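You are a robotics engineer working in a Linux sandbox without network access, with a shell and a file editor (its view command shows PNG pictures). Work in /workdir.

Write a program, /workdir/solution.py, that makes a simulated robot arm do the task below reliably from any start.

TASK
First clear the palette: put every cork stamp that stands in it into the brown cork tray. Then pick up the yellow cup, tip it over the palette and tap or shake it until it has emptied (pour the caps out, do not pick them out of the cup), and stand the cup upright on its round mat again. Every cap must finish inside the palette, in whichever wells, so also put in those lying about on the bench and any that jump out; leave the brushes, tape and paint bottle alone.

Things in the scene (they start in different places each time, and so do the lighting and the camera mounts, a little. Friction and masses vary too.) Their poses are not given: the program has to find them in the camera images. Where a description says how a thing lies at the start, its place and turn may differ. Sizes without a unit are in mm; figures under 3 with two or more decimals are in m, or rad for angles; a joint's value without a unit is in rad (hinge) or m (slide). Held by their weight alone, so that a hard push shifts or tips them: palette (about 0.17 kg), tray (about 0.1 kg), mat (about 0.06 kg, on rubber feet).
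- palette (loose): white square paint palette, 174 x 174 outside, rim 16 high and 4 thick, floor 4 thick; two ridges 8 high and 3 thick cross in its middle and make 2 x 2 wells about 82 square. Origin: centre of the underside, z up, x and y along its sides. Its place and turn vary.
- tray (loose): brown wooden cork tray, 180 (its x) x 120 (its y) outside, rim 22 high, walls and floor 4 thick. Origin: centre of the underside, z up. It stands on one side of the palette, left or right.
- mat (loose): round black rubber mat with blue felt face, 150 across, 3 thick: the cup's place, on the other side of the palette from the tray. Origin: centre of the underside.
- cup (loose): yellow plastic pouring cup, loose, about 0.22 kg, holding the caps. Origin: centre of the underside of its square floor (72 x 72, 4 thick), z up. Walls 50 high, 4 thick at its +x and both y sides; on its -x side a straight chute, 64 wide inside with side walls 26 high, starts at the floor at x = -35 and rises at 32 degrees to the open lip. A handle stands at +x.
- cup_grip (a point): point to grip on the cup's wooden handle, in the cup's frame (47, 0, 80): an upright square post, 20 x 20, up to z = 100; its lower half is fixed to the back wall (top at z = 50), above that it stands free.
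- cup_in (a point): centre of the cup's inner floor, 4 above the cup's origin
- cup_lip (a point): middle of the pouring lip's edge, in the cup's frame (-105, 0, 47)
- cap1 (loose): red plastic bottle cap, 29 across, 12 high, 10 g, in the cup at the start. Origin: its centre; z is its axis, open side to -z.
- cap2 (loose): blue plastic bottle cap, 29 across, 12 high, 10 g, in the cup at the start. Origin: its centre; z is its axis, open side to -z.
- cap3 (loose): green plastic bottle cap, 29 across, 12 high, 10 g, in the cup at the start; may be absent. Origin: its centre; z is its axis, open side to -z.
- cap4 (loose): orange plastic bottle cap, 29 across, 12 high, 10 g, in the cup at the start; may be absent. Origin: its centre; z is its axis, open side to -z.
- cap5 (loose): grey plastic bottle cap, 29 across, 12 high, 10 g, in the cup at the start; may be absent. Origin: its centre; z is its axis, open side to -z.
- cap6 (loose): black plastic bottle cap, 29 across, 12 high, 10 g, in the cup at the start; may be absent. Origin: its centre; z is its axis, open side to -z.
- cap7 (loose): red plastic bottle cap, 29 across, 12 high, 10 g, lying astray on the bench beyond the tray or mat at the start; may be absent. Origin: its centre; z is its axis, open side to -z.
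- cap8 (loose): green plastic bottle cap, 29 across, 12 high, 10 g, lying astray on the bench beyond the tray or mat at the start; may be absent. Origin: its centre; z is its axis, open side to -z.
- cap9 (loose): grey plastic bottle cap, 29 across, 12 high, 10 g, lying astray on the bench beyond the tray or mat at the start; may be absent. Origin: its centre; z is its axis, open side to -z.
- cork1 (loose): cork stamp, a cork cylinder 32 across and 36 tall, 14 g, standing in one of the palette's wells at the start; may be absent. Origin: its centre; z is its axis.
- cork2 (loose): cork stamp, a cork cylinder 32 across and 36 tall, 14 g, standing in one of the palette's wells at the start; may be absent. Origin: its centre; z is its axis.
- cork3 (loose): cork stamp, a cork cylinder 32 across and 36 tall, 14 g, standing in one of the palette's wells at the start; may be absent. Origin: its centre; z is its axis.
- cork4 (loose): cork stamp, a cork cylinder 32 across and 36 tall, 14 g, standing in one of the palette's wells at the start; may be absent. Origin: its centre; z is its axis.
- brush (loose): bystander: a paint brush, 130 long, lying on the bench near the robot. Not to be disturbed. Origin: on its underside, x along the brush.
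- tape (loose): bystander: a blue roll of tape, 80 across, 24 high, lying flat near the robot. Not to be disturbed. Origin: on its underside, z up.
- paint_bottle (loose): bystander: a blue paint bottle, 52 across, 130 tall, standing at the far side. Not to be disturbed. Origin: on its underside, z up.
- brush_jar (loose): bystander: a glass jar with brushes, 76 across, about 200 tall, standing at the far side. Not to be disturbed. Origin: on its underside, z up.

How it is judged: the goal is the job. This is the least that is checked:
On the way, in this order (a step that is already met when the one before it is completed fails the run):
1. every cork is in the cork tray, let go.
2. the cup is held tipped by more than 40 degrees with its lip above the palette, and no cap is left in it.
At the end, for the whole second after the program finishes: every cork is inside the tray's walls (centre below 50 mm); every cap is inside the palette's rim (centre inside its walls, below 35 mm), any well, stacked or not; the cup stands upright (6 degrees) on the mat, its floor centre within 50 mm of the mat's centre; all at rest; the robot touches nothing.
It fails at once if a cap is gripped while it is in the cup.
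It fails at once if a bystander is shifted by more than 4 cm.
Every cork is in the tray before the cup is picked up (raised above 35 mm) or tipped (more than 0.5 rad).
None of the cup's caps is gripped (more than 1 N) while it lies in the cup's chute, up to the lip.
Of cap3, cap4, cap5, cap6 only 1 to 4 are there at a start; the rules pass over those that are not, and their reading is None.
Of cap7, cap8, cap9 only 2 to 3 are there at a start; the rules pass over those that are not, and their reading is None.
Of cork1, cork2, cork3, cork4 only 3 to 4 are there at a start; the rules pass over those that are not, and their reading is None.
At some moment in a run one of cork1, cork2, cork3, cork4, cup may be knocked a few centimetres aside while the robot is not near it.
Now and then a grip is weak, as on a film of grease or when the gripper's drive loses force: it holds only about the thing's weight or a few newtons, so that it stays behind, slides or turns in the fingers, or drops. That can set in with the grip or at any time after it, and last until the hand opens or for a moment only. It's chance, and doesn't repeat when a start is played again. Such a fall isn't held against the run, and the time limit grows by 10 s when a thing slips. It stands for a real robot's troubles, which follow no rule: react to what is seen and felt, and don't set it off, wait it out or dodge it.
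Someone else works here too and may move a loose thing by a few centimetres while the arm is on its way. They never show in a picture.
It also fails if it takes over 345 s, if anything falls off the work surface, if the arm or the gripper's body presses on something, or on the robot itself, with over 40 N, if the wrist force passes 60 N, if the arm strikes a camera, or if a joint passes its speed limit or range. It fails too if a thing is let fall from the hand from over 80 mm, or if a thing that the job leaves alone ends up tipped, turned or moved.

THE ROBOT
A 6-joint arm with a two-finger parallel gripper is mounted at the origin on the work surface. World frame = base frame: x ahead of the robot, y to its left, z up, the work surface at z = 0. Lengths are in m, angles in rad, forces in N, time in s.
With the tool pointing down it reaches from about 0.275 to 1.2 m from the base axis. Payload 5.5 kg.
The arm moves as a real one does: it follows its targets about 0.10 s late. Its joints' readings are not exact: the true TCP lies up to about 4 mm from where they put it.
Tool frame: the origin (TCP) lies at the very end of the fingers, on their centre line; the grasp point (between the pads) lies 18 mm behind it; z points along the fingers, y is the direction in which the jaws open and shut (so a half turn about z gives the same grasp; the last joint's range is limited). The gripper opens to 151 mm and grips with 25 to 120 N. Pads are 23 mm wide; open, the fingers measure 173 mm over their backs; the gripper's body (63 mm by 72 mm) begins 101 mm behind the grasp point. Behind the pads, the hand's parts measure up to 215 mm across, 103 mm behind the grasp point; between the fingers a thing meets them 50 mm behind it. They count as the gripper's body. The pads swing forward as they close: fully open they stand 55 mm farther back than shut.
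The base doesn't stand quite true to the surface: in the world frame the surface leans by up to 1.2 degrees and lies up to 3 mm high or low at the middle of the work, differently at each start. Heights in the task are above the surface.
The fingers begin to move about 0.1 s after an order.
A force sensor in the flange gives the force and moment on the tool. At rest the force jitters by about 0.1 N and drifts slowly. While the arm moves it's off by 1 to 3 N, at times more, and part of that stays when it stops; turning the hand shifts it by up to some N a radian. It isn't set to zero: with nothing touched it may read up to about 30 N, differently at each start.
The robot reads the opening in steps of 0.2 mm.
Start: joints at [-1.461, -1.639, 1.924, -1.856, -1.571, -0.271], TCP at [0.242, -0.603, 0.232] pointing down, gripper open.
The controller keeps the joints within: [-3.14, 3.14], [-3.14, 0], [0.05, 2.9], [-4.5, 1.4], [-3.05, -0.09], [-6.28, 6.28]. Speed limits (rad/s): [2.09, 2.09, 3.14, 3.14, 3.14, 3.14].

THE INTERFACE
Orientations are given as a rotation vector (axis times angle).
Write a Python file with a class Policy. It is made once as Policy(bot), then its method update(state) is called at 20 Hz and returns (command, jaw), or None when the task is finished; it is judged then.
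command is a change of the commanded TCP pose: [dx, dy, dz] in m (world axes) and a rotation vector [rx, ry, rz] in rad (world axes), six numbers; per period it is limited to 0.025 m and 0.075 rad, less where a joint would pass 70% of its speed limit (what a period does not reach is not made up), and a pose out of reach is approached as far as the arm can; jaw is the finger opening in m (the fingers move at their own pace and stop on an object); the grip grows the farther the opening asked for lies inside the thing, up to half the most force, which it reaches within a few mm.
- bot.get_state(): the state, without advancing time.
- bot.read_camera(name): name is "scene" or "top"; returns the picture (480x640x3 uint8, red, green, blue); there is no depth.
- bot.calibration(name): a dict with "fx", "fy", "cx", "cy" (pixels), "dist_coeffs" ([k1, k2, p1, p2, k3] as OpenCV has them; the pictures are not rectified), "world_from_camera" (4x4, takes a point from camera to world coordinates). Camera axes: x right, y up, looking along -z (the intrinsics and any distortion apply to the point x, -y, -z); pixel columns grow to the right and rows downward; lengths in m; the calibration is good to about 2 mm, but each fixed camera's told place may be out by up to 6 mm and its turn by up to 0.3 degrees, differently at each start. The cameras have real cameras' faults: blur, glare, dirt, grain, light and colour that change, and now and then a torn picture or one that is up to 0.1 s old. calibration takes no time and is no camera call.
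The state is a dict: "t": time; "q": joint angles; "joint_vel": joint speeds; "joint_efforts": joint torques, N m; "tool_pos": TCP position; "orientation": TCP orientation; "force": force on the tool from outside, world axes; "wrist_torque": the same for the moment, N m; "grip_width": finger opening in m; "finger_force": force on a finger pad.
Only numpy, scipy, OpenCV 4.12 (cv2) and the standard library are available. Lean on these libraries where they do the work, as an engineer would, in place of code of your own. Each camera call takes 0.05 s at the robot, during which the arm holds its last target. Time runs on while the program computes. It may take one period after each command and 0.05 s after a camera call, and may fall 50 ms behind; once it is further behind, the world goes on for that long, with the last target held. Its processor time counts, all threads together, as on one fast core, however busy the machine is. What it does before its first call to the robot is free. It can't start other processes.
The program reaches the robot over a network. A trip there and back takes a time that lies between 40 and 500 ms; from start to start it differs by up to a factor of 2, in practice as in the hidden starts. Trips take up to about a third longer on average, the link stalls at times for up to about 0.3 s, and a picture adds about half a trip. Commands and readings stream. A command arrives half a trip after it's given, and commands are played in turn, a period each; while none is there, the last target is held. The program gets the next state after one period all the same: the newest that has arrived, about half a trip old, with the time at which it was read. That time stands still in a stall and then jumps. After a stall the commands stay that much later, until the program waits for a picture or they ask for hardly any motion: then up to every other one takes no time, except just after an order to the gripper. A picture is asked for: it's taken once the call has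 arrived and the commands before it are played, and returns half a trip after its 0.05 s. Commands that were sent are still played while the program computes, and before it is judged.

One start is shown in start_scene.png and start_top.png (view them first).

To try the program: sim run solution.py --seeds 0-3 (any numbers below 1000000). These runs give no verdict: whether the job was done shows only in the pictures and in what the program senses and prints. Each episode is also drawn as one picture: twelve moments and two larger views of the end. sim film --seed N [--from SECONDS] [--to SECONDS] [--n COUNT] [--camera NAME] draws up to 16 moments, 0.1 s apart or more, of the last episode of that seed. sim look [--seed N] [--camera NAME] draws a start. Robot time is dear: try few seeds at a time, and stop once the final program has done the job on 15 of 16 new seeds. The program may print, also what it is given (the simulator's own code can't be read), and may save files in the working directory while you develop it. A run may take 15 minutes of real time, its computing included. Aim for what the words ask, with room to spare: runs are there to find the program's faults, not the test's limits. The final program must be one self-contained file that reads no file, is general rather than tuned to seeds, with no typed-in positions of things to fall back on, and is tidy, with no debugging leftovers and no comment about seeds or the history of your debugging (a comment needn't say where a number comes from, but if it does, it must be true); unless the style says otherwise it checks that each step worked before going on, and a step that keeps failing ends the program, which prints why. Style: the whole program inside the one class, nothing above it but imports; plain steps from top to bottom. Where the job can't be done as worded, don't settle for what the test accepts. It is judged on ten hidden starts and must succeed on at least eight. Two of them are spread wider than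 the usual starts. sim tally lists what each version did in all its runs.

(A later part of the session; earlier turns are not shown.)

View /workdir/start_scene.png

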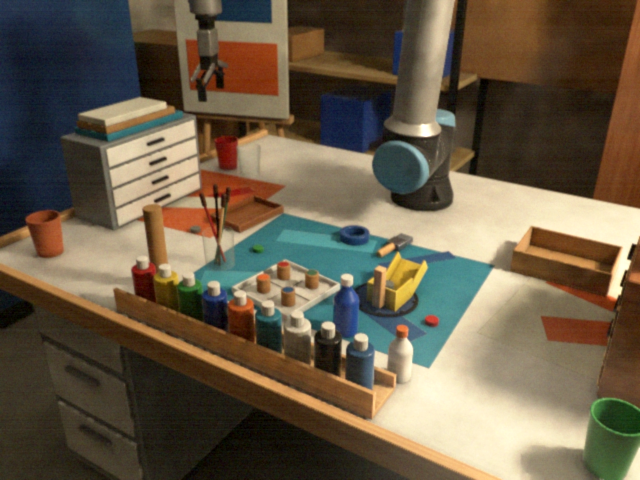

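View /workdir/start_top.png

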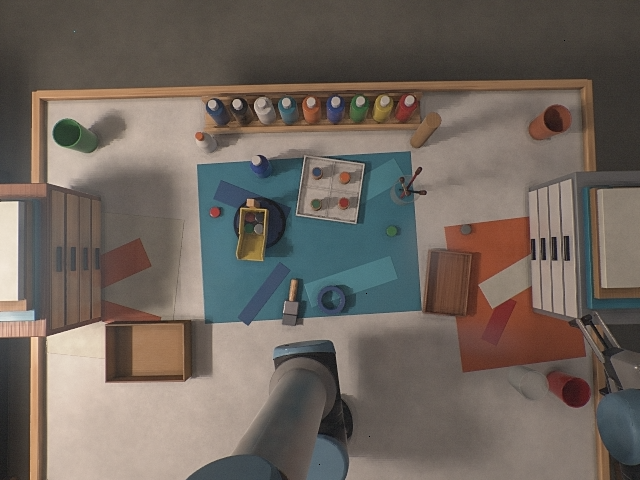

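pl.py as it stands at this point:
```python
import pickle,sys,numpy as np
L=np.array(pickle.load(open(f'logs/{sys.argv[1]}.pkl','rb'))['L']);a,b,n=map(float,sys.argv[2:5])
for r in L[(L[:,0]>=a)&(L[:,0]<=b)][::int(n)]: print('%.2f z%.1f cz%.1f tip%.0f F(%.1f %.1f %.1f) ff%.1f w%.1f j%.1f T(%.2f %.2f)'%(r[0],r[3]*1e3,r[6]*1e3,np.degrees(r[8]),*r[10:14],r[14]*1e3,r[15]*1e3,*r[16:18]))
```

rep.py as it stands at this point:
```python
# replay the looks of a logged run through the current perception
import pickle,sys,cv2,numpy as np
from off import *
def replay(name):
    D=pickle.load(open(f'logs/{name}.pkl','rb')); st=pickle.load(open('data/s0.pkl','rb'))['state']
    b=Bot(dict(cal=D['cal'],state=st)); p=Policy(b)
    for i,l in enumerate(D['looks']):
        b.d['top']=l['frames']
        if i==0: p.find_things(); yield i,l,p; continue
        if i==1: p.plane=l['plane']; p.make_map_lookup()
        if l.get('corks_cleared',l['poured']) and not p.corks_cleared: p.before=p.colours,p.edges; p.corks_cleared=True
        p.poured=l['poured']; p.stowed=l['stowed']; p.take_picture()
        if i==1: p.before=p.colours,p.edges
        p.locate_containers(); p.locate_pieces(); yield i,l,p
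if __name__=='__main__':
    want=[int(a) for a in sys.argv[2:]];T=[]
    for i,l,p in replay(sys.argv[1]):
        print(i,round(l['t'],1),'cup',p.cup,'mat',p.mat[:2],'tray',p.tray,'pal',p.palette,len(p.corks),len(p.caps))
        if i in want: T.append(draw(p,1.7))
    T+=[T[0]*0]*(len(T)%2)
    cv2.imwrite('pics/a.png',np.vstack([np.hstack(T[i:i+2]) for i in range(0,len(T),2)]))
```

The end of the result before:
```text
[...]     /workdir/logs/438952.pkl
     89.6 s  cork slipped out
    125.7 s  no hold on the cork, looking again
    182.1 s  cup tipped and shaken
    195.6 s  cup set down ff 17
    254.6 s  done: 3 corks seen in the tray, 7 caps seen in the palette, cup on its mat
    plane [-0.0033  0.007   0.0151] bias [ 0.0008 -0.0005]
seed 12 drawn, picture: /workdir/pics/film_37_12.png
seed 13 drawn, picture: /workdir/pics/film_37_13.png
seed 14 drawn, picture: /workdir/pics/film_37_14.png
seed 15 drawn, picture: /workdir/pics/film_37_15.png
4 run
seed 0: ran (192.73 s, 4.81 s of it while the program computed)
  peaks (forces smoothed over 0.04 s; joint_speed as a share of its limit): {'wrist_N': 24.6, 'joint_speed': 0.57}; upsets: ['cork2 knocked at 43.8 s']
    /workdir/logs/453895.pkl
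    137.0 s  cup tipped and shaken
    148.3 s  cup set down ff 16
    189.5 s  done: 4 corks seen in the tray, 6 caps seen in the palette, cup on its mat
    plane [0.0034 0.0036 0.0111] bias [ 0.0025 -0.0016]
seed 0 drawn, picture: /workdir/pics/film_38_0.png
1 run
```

```bash
cd /workdir; python3 - <<'E'
import pickle,numpy as np
L=np.array(pickle.load(open('logs/484707.pkl.part','rb'))['L'])
for r in L[(L[:,0]>174)&(L[:,0]<177.6)][::5]: print(r[[0,3,8,10,11,12,13]].round(2),(r[14]*1e3).round(1))
E
python3 pl.py 439403 112 116 5; python3 rep.py 438952 4 5 6 7 8 9 >/dev/null; sim film --seed 13 --from 112 --to 178 --n 6 --camera top
```

View /workdir/pics/film_37_13.png

View /workdir/pics/a.png

```text
[ 1.7404e+02  6.0000e-02 -0.0000e+00  2.2000e-01  2.7260e+01  7.7900e+00
  0.0000e+00] 56.0
[ 1.7429e+02  6.0000e-02 -0.0000e+00  4.3000e-01  2.7280e+01  7.8900e+00
  0.0000e+00] 56.0
[ 1.7454e+02  6.0000e-02 -0.0000e+00  3.7000e-01  2.7640e+01  7.9700e+00
  0.0000e+00] 56.0
[ 1.7477e+02  6.0000e-02 -0.0000e+00  5.1000e-01  2.7300e+01  7.8700e+00
  0.0000e+00] 32.4
[ 1.7503e+02  6.0000e-02 -0.0000e+00 -7.2400e+00  2.5670e+01  2.6210e+01
  5.8510e+01] 18.2
[ 1.7528e+02  6.0000e-02  0.0000e+00 -7.2000e+00  2.5640e+01  2.5970e+01
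  5.8510e+01] 18.2
[1.7552e+02 6.0000e-02 0.0000e+00 7.7000e-01 2.7270e+01 4.9700e+00
 5.9100e+01] 18.0
[ 1.7574e+02  7.0000e-02  0.0000e+00 -2.0000e-02  2.6610e+01  6.4400e+00
  5.9100e+01] 18.0
[1.7604e+02 9.0000e-02 0.0000e+00 7.8000e-01 2.6920e+01 6.3800e+00
 5.9100e+01] 18.0
[1.7629e+02 9.0000e-02 0.0000e+00 4.3000e-01 2.7090e+01 6.3600e+00
 5.9100e+01] 18.0
[1.7653e+02 9.0000e-02 0.0000e+00 6.3000e-01 2.6830e+01 5.6900e+00
 5.9100e+01] 18.0
[ 1.7678e+02  1.0000e-01  0.0000e+00 -2.5000e-01  2.7670e+01  6.8400e+00
  5.9100e+01] 18.0
[1.7703e+02 1.0000e-01 0.0000e+00 9.6000e-01 2.6780e+01 5.7500e+00
 5.9070e+01] 18.0
[ 1.7729e+02  9.0000e-02  0.0000e+00 -2.5000e-01  2.7900e+01  5.1100e+00
  6.3540e+01] 18.0
[1.7752e+02 9.0000e-02 0.0000e+00 2.5300e+00 2.8310e+01 5.9200e+00
 6.3540e+01] 18.0
112.03 z63.8 cz61.7 tip-0 F(6.8 16.9 -3.8) ff0.0 w56.0 j56.0 T(-0.78 0.15)
112.26 z62.2 cz60.2 tip-0 F(6.4 16.3 -4.2) ff0.0 w56.0 j56.0 T(-0.79 0.13)
112.52 z60.9 cz60.0 tip-0 F(5.9 16.8 -4.0) ff0.0 w56.0 j56.0 T(-0.79 0.12)
112.78 z60.0 cz60.0 tip-0 F(6.6 16.6 -4.2) ff0.0 w56.0 j9.0 T(-0.78 0.13)
113.02 z60.0 cz60.0 tip-0 F(6.3 16.8 -4.6) ff0.0 w48.3 j9.0 T(-0.78 0.13)
113.28 z60.7 cz60.0 tip-0 F(-1.4 16.1 13.2) ff58.3 w18.2 j9.0 T(-1.11 3.91)
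113.52 z60.2 cz62.7 tip0 F(7.4 17.5 -4.0) ff9.2 w19.8 j9.0 T(-0.51 -0.42)
113.78 z60.9 cz80.0 tip0 F(7.6 17.0 -4.7) ff7.6 w19.8 j9.0 T(-0.73 -0.48)
113.96 z69.0 cz91.7 tip0 F(7.6 16.8 -5.3) ff7.1 w19.8 j9.0 T(-0.75 -0.36)
114.27 z86.7 cz92.0 tip0 F(6.2 16.9 -5.2) ff7.6 w19.6 j9.0 T(-0.77 0.35)
114.52 z91.7 cz92.0 tip0 F(5.9 16.5 -4.6) ff7.6 w19.4 j9.0 T(-0.81 0.49)
114.78 z91.9 cz105.9 tip0 F(6.4 16.9 -4.8) ff7.6 w19.4 j9.0 T(-0.76 0.46)
115.03 z98.3 cz105.7 tip0 F(4.6 16.3 -5.1) ff7.6 w19.4 j9.0 T(-0.85 0.66)
115.28 z108.3 cz105.0 tip0 F(6.9 16.9 -3.9) ff0.0 w8.9 j10.0 T(-0.77 0.09)
115.52 z105.0 cz102.9 tip0 F(6.8 16.4 -3.8) ff0.0 w10.0 j10.0 T(-0.77 0.14)
115.78 z103.9 cz102.6 tip0 F(5.9 16.5 -4.1) ff0.0 w10.0 j10.0 T(-0.79 0.14)
picture: /workdir/pics/part_1_13.png
```

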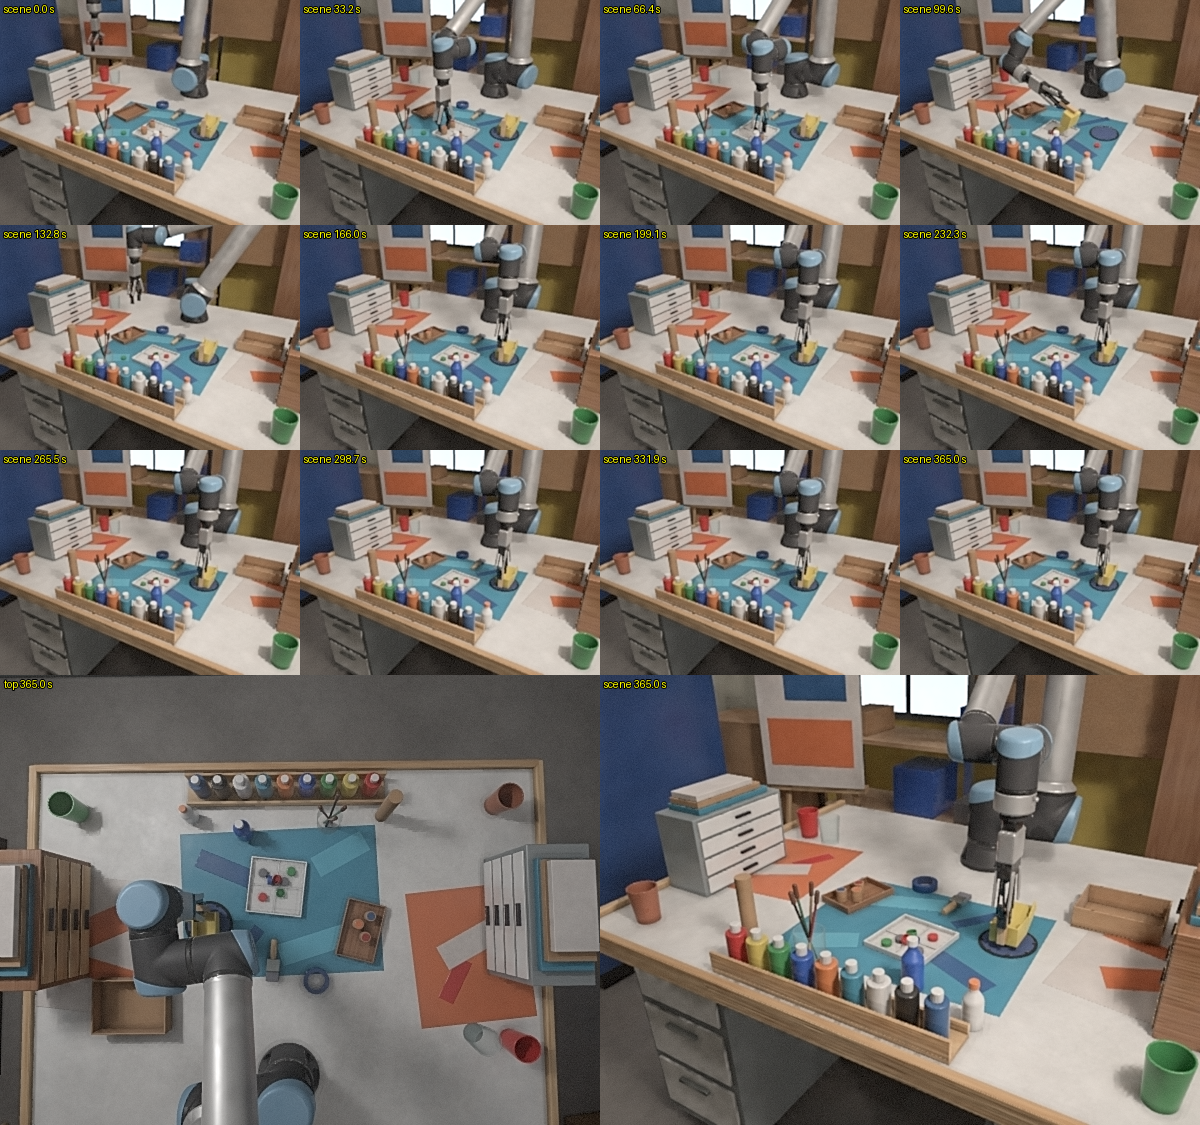

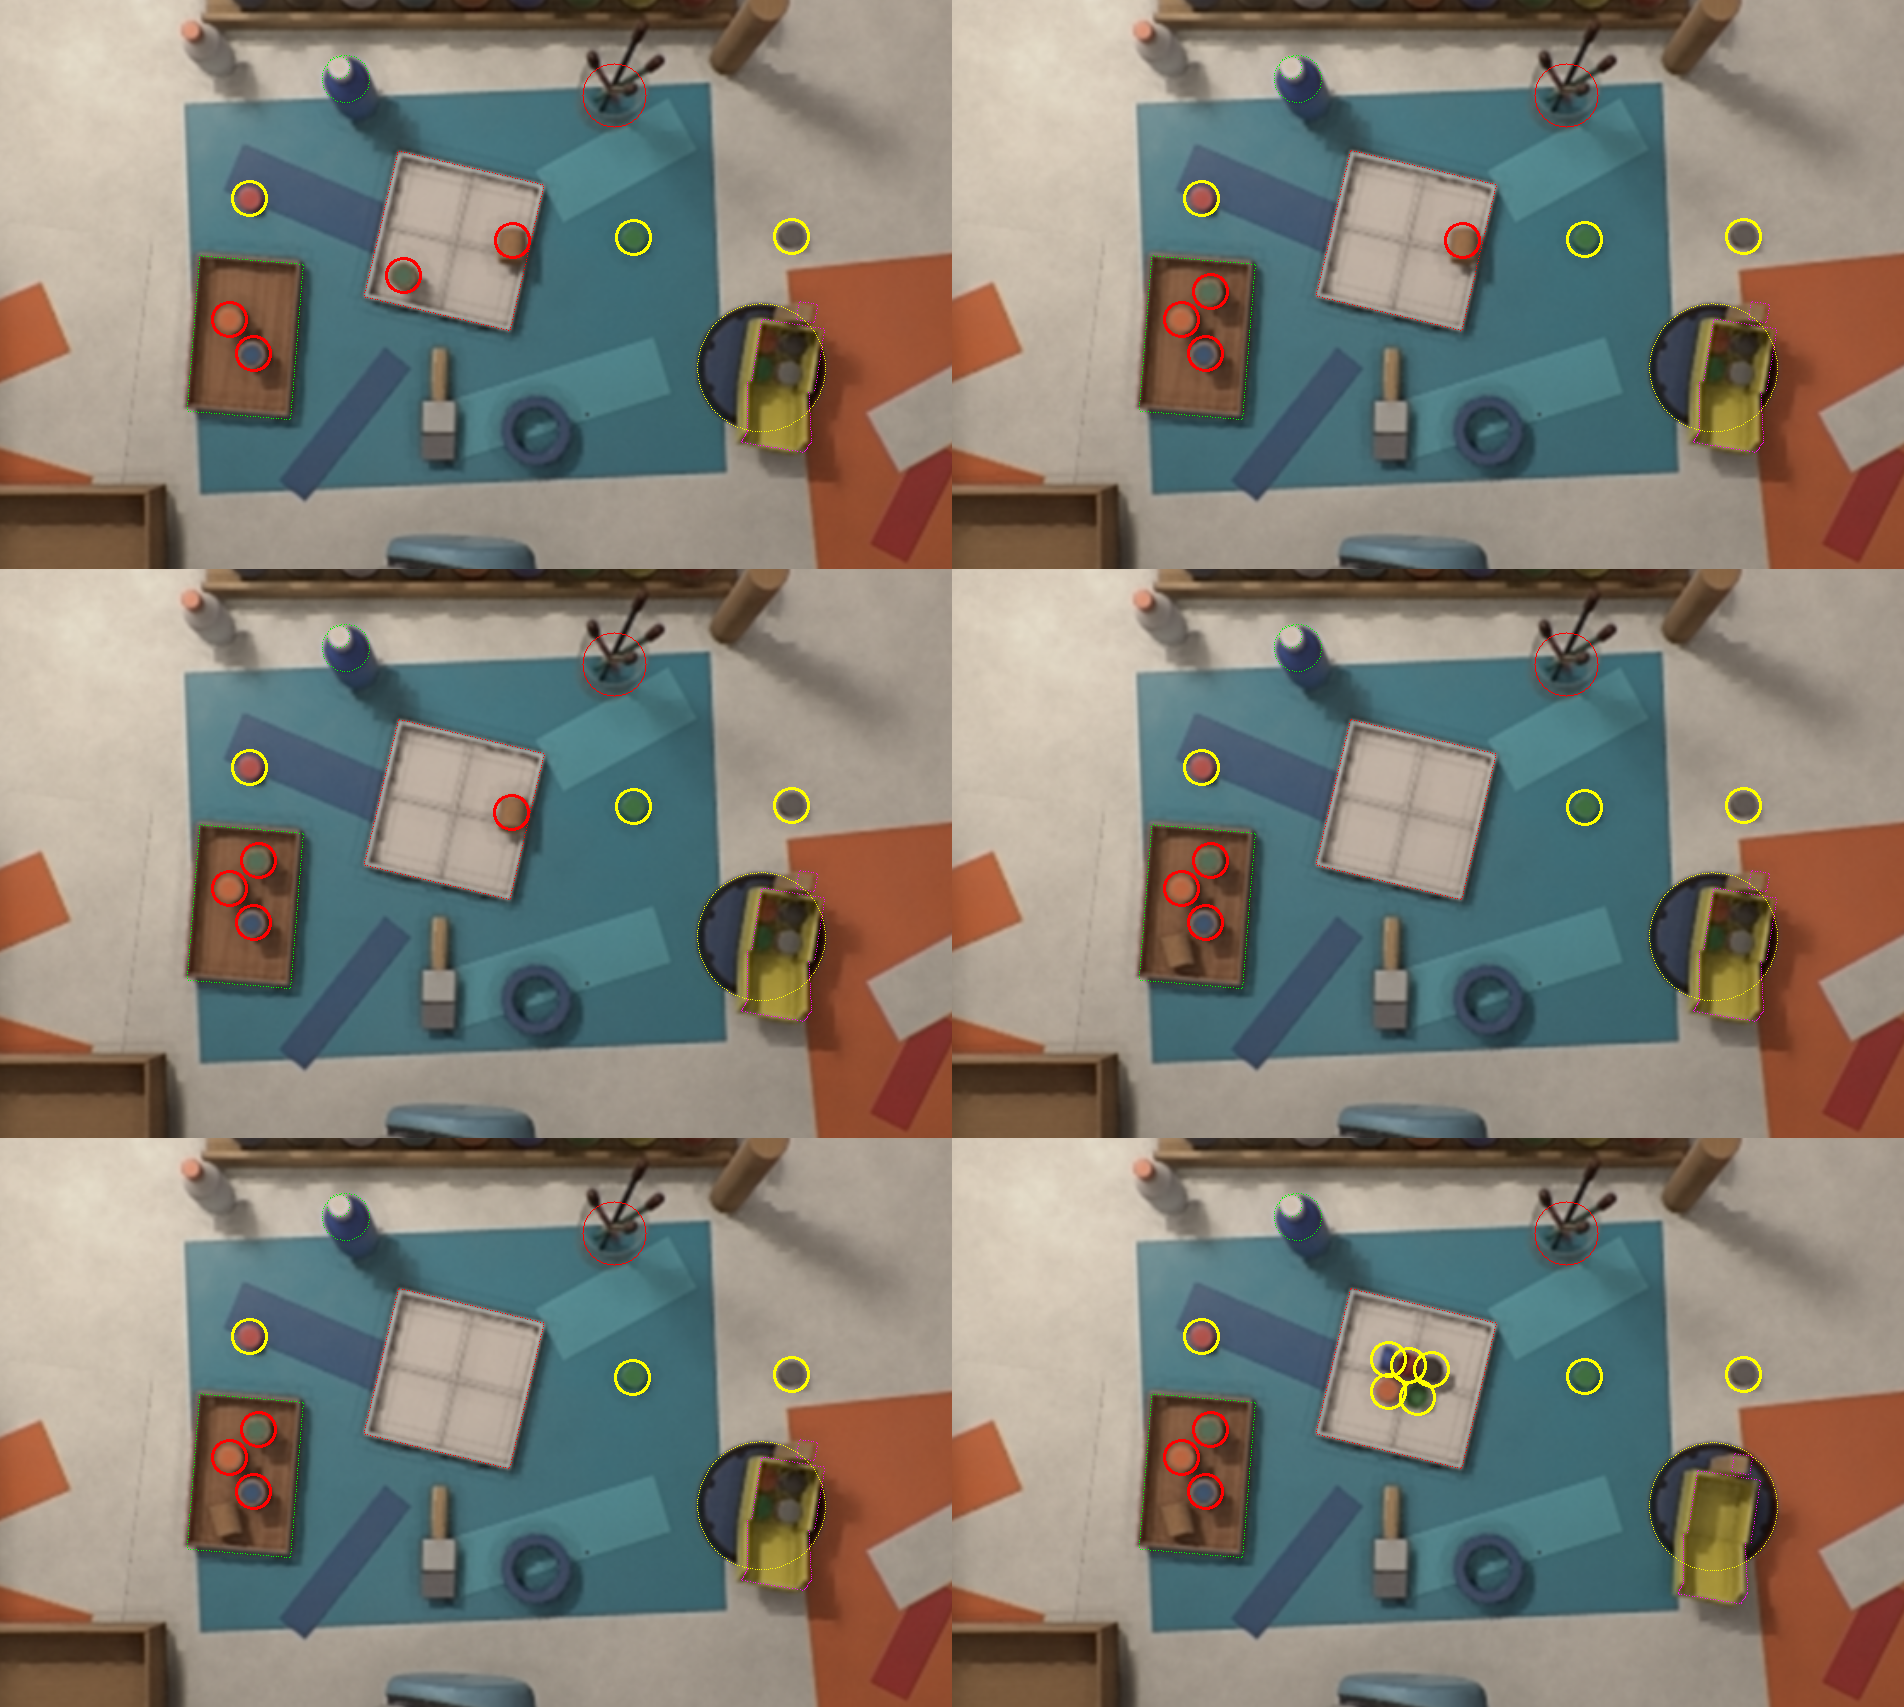

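```bash
cd /workdir; grep -A60 "seed 13" last.txt | head -5; python3 - <<'E'
import pickle,numpy as np
L=np.array(pickle.load(open('logs/484707.pkl.part','rb'))['L'])
for a,b in((176.7,177.5),(205.5,206.6),(239.2,240.3)):
  for r in L[(L[:,0]>a)&(L[:,0]<b)][::2]: print('%.2f z%.1f F(%.1f %.1f %.1f) ff%.1f w%.1f'%(r[0],r[3]*1e3,*r[10:14],r[14]*1e3))
  print()
E
sim film --seed 13 --from 150 --to 162 --n 2 --camera top; sim tally | tail -20
```

```text
176.74 z99.3 F(0.8 27.4 5.5) ff59.1 w18.0
176.83 z104.6 F(0.0 27.5 7.2) ff59.1 w18.0
176.94 z103.7 F(-0.3 27.5 7.2) ff59.1 w18.0
177.03 z97.9 F(1.0 26.8 5.8) ff59.1 w18.0
177.14 z93.0 F(0.2 27.8 5.5) ff62.2 w18.0
177.24 z91.9 F(1.4 27.8 6.7) ff16.1 w19.4
177.34 z91.8 F(0.7 28.1 5.1) ff63.5 w18.0
177.44 z91.8 F(-0.6 27.6 5.4) ff63.5 w18.0

205.52 z93.8 F(-1.0 29.6 5.8) ff59.1 w18.0
205.61 z95.4 F(-0.2 29.4 6.5) ff59.2 w18.0
205.72 z98.5 F(0.1 29.3 6.3) ff59.2 w18.0
205.82 z102.1 F(-0.2 28.5 6.0) ff59.2 w18.0
205.92 z105.8 F(-0.4 28.7 6.2) ff59.2 w18.0
206.02 z109.2 F(0.1 28.7 6.0) ff59.2 w18.0
206.09 z111.6 F(-0.2 28.1 6.0) ff59.2 w18.0
206.22 z116.4 F(-0.4 32.0 18.5) ff59.4 w18.0
206.31 z121.7 F(-1.2 31.8 28.2) ff64.1 w18.2
206.42 z128.4 F(0.2 31.1 32.2) ff68.4 w18.2
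206.51 z134.2 F(-1.5 29.1 32.3) ff69.6 w18.2

239.26 z94.0 F(0.5 30.6 5.7) ff59.2 w18.0
239.36 z96.1 F(-0.3 30.2 5.4) ff59.3 w18.0
239.45 z98.8 F(-0.5 30.3 5.6) ff59.3 w18.0
239.57 z103.0 F(-0.4 28.7 6.1) ff59.3 w18.0
239.67 z106.7 F(-0.4 29.4 6.4) ff59.3 w18.0
239.76 z109.7 F(-0.8 28.3 6.6) ff59.3 w18.0
239.86 z113.0 F(-0.2 28.8 6.4) ff59.3 w18.0
239.96 z117.3 F(-0.8 31.1 20.5) ff59.9 w18.0
240.07 z123.7 F(-0.6 32.7 30.1) ff65.4 w18.2
240.17 z130.0 F(0.1 30.4 33.2) ff68.4 w18.2
240.27 z135.5 F(-1.4 26.3 31.8) ff68.9 w18.2

picture: /workdir/pics/part_2_13.png
version 1, grab.py: 2 runs, on seeds 0-1; peak wrist force 0 N, highest fall 0 mm, largest shift of a thing to be left alone 0 mm
version 2, grab.py: 16 runs, on seeds 0-15; peak wrist force 0 N, highest fall 0 mm, largest shift of a thing to be left alone 0 mm
version 3, exp1.py: 1 runs, on seeds 1; peak wrist force 59 N, highest fall 0 mm, largest shift of a thing to be left alone 0 mm
version 4, dev.py: 1 runs, on seeds 1; peak wrist force 22 N, highest fall 8 mm, largest shift of a thing to be left alone 0 mm
version 5, dev.py: 1 runs, on seeds 1; peak wrist force 54 N, highest fall 7 mm, largest shift of a thing to be left alone 0 mm
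version 6, dev.py: 4 runs, on seeds 2-5; peak wrist force 25 N, highest fall 9 mm, largest shift of a thing to be left alone 0 mm
version 7, dev.py: 4 runs, on seeds 6-9; peak wrist force 27 N, highest fall 8 mm, largest shift of a thing to be left alone 0 mm
version 8, dev_drop.py: 4 runs, on seeds 10-13; peak wrist force 60 N, highest fall 8 mm, largest shift of a thing to be left alone 0 mm
version 9, dev.py: 5 runs, on seeds 0,12-15; peak wrist force 30 N, highest fall 10 mm, largest shift of a thing to be left alone 0 mm
The program as it stands hasn't run.
```

View /workdir/pics/part_2_13.png

```bash
cd /workdir; python3 - <<'E'
from rep import *
for n in('484707','433259','476496','463020','438952','453895','455743'):
  o=[]
  for i,l,p in replay(n):
    p.cup_is_empty()
    x, y = np.mgrid[-0.09:0.0261:0.002, -0.024:0.0241:0.002]
    t=p.sample(p.tints,p.cells(p.placed(p.cup,np.c_[x.ravel(),y.ravel()]),np.interp(x.ravel(), [-0.105, -0.035, -0.03], [0.052, 0.03, 0.045])[:,None]))
    o.append('%.1f(%.2f %.2f %.2f)'%(p.foreign,np.percentile(t[:,1]-t[:,2],5),np.median(t[:,1]-t[:,2]),np.median(t[:,0]-t[:,1])))
  print(n,o[0],o[-3:])
E
```

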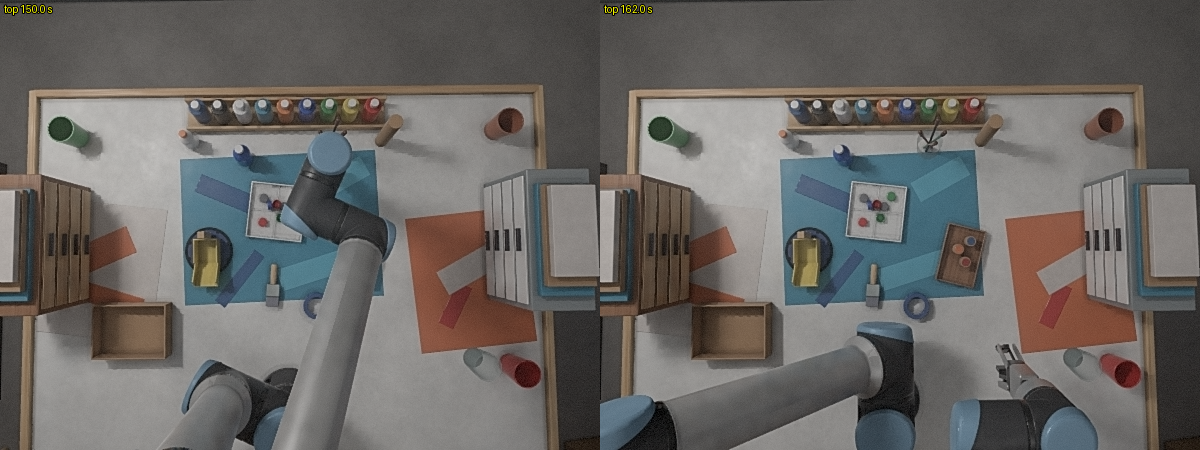

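```text
484707 1.0(-0.11 0.25 0.06) ['1.0(-0.16 0.22 0.06)', '1.0(-0.19 0.23 0.07)', '1.0(-0.16 0.22 0.06)']
433259 1.0(-0.19 0.31 0.01) ['0.0(0.38 0.45 0.02)', '0.0(0.35 0.43 0.03)', '0.0(0.41 0.49 0.03)']
476496 1.0(-0.35 0.50 0.06) ['0.0(0.54 0.64 0.08)', '0.0(0.53 0.63 0.08)', '0.0(0.54 0.64 0.08)']
463020 1.0(-0.32 0.46 0.16) ['0.0(0.50 0.63 0.20)', '0.0(0.50 0.63 0.19)', '0.0(0.49 0.63 0.20)']
438952 1.0(0.03 0.53 0.04) ['0.0(0.59 0.66 0.04)', '0.0(0.59 0.66 0.04)', '0.0(0.59 0.66 0.04)']
453895 1.0(-0.17 0.55 0.07) ['0.0(0.55 0.63 0.09)', '0.0(0.55 0.63 0.09)', '0.0(0.55 0.63 0.09)']
455743 1.0(-0.01 0.41 0.12) ['0.0(0.47 0.55 0.14)', '0.0(0.48 0.56 0.14)', '0.0(0.49 0.57 0.14)']
```

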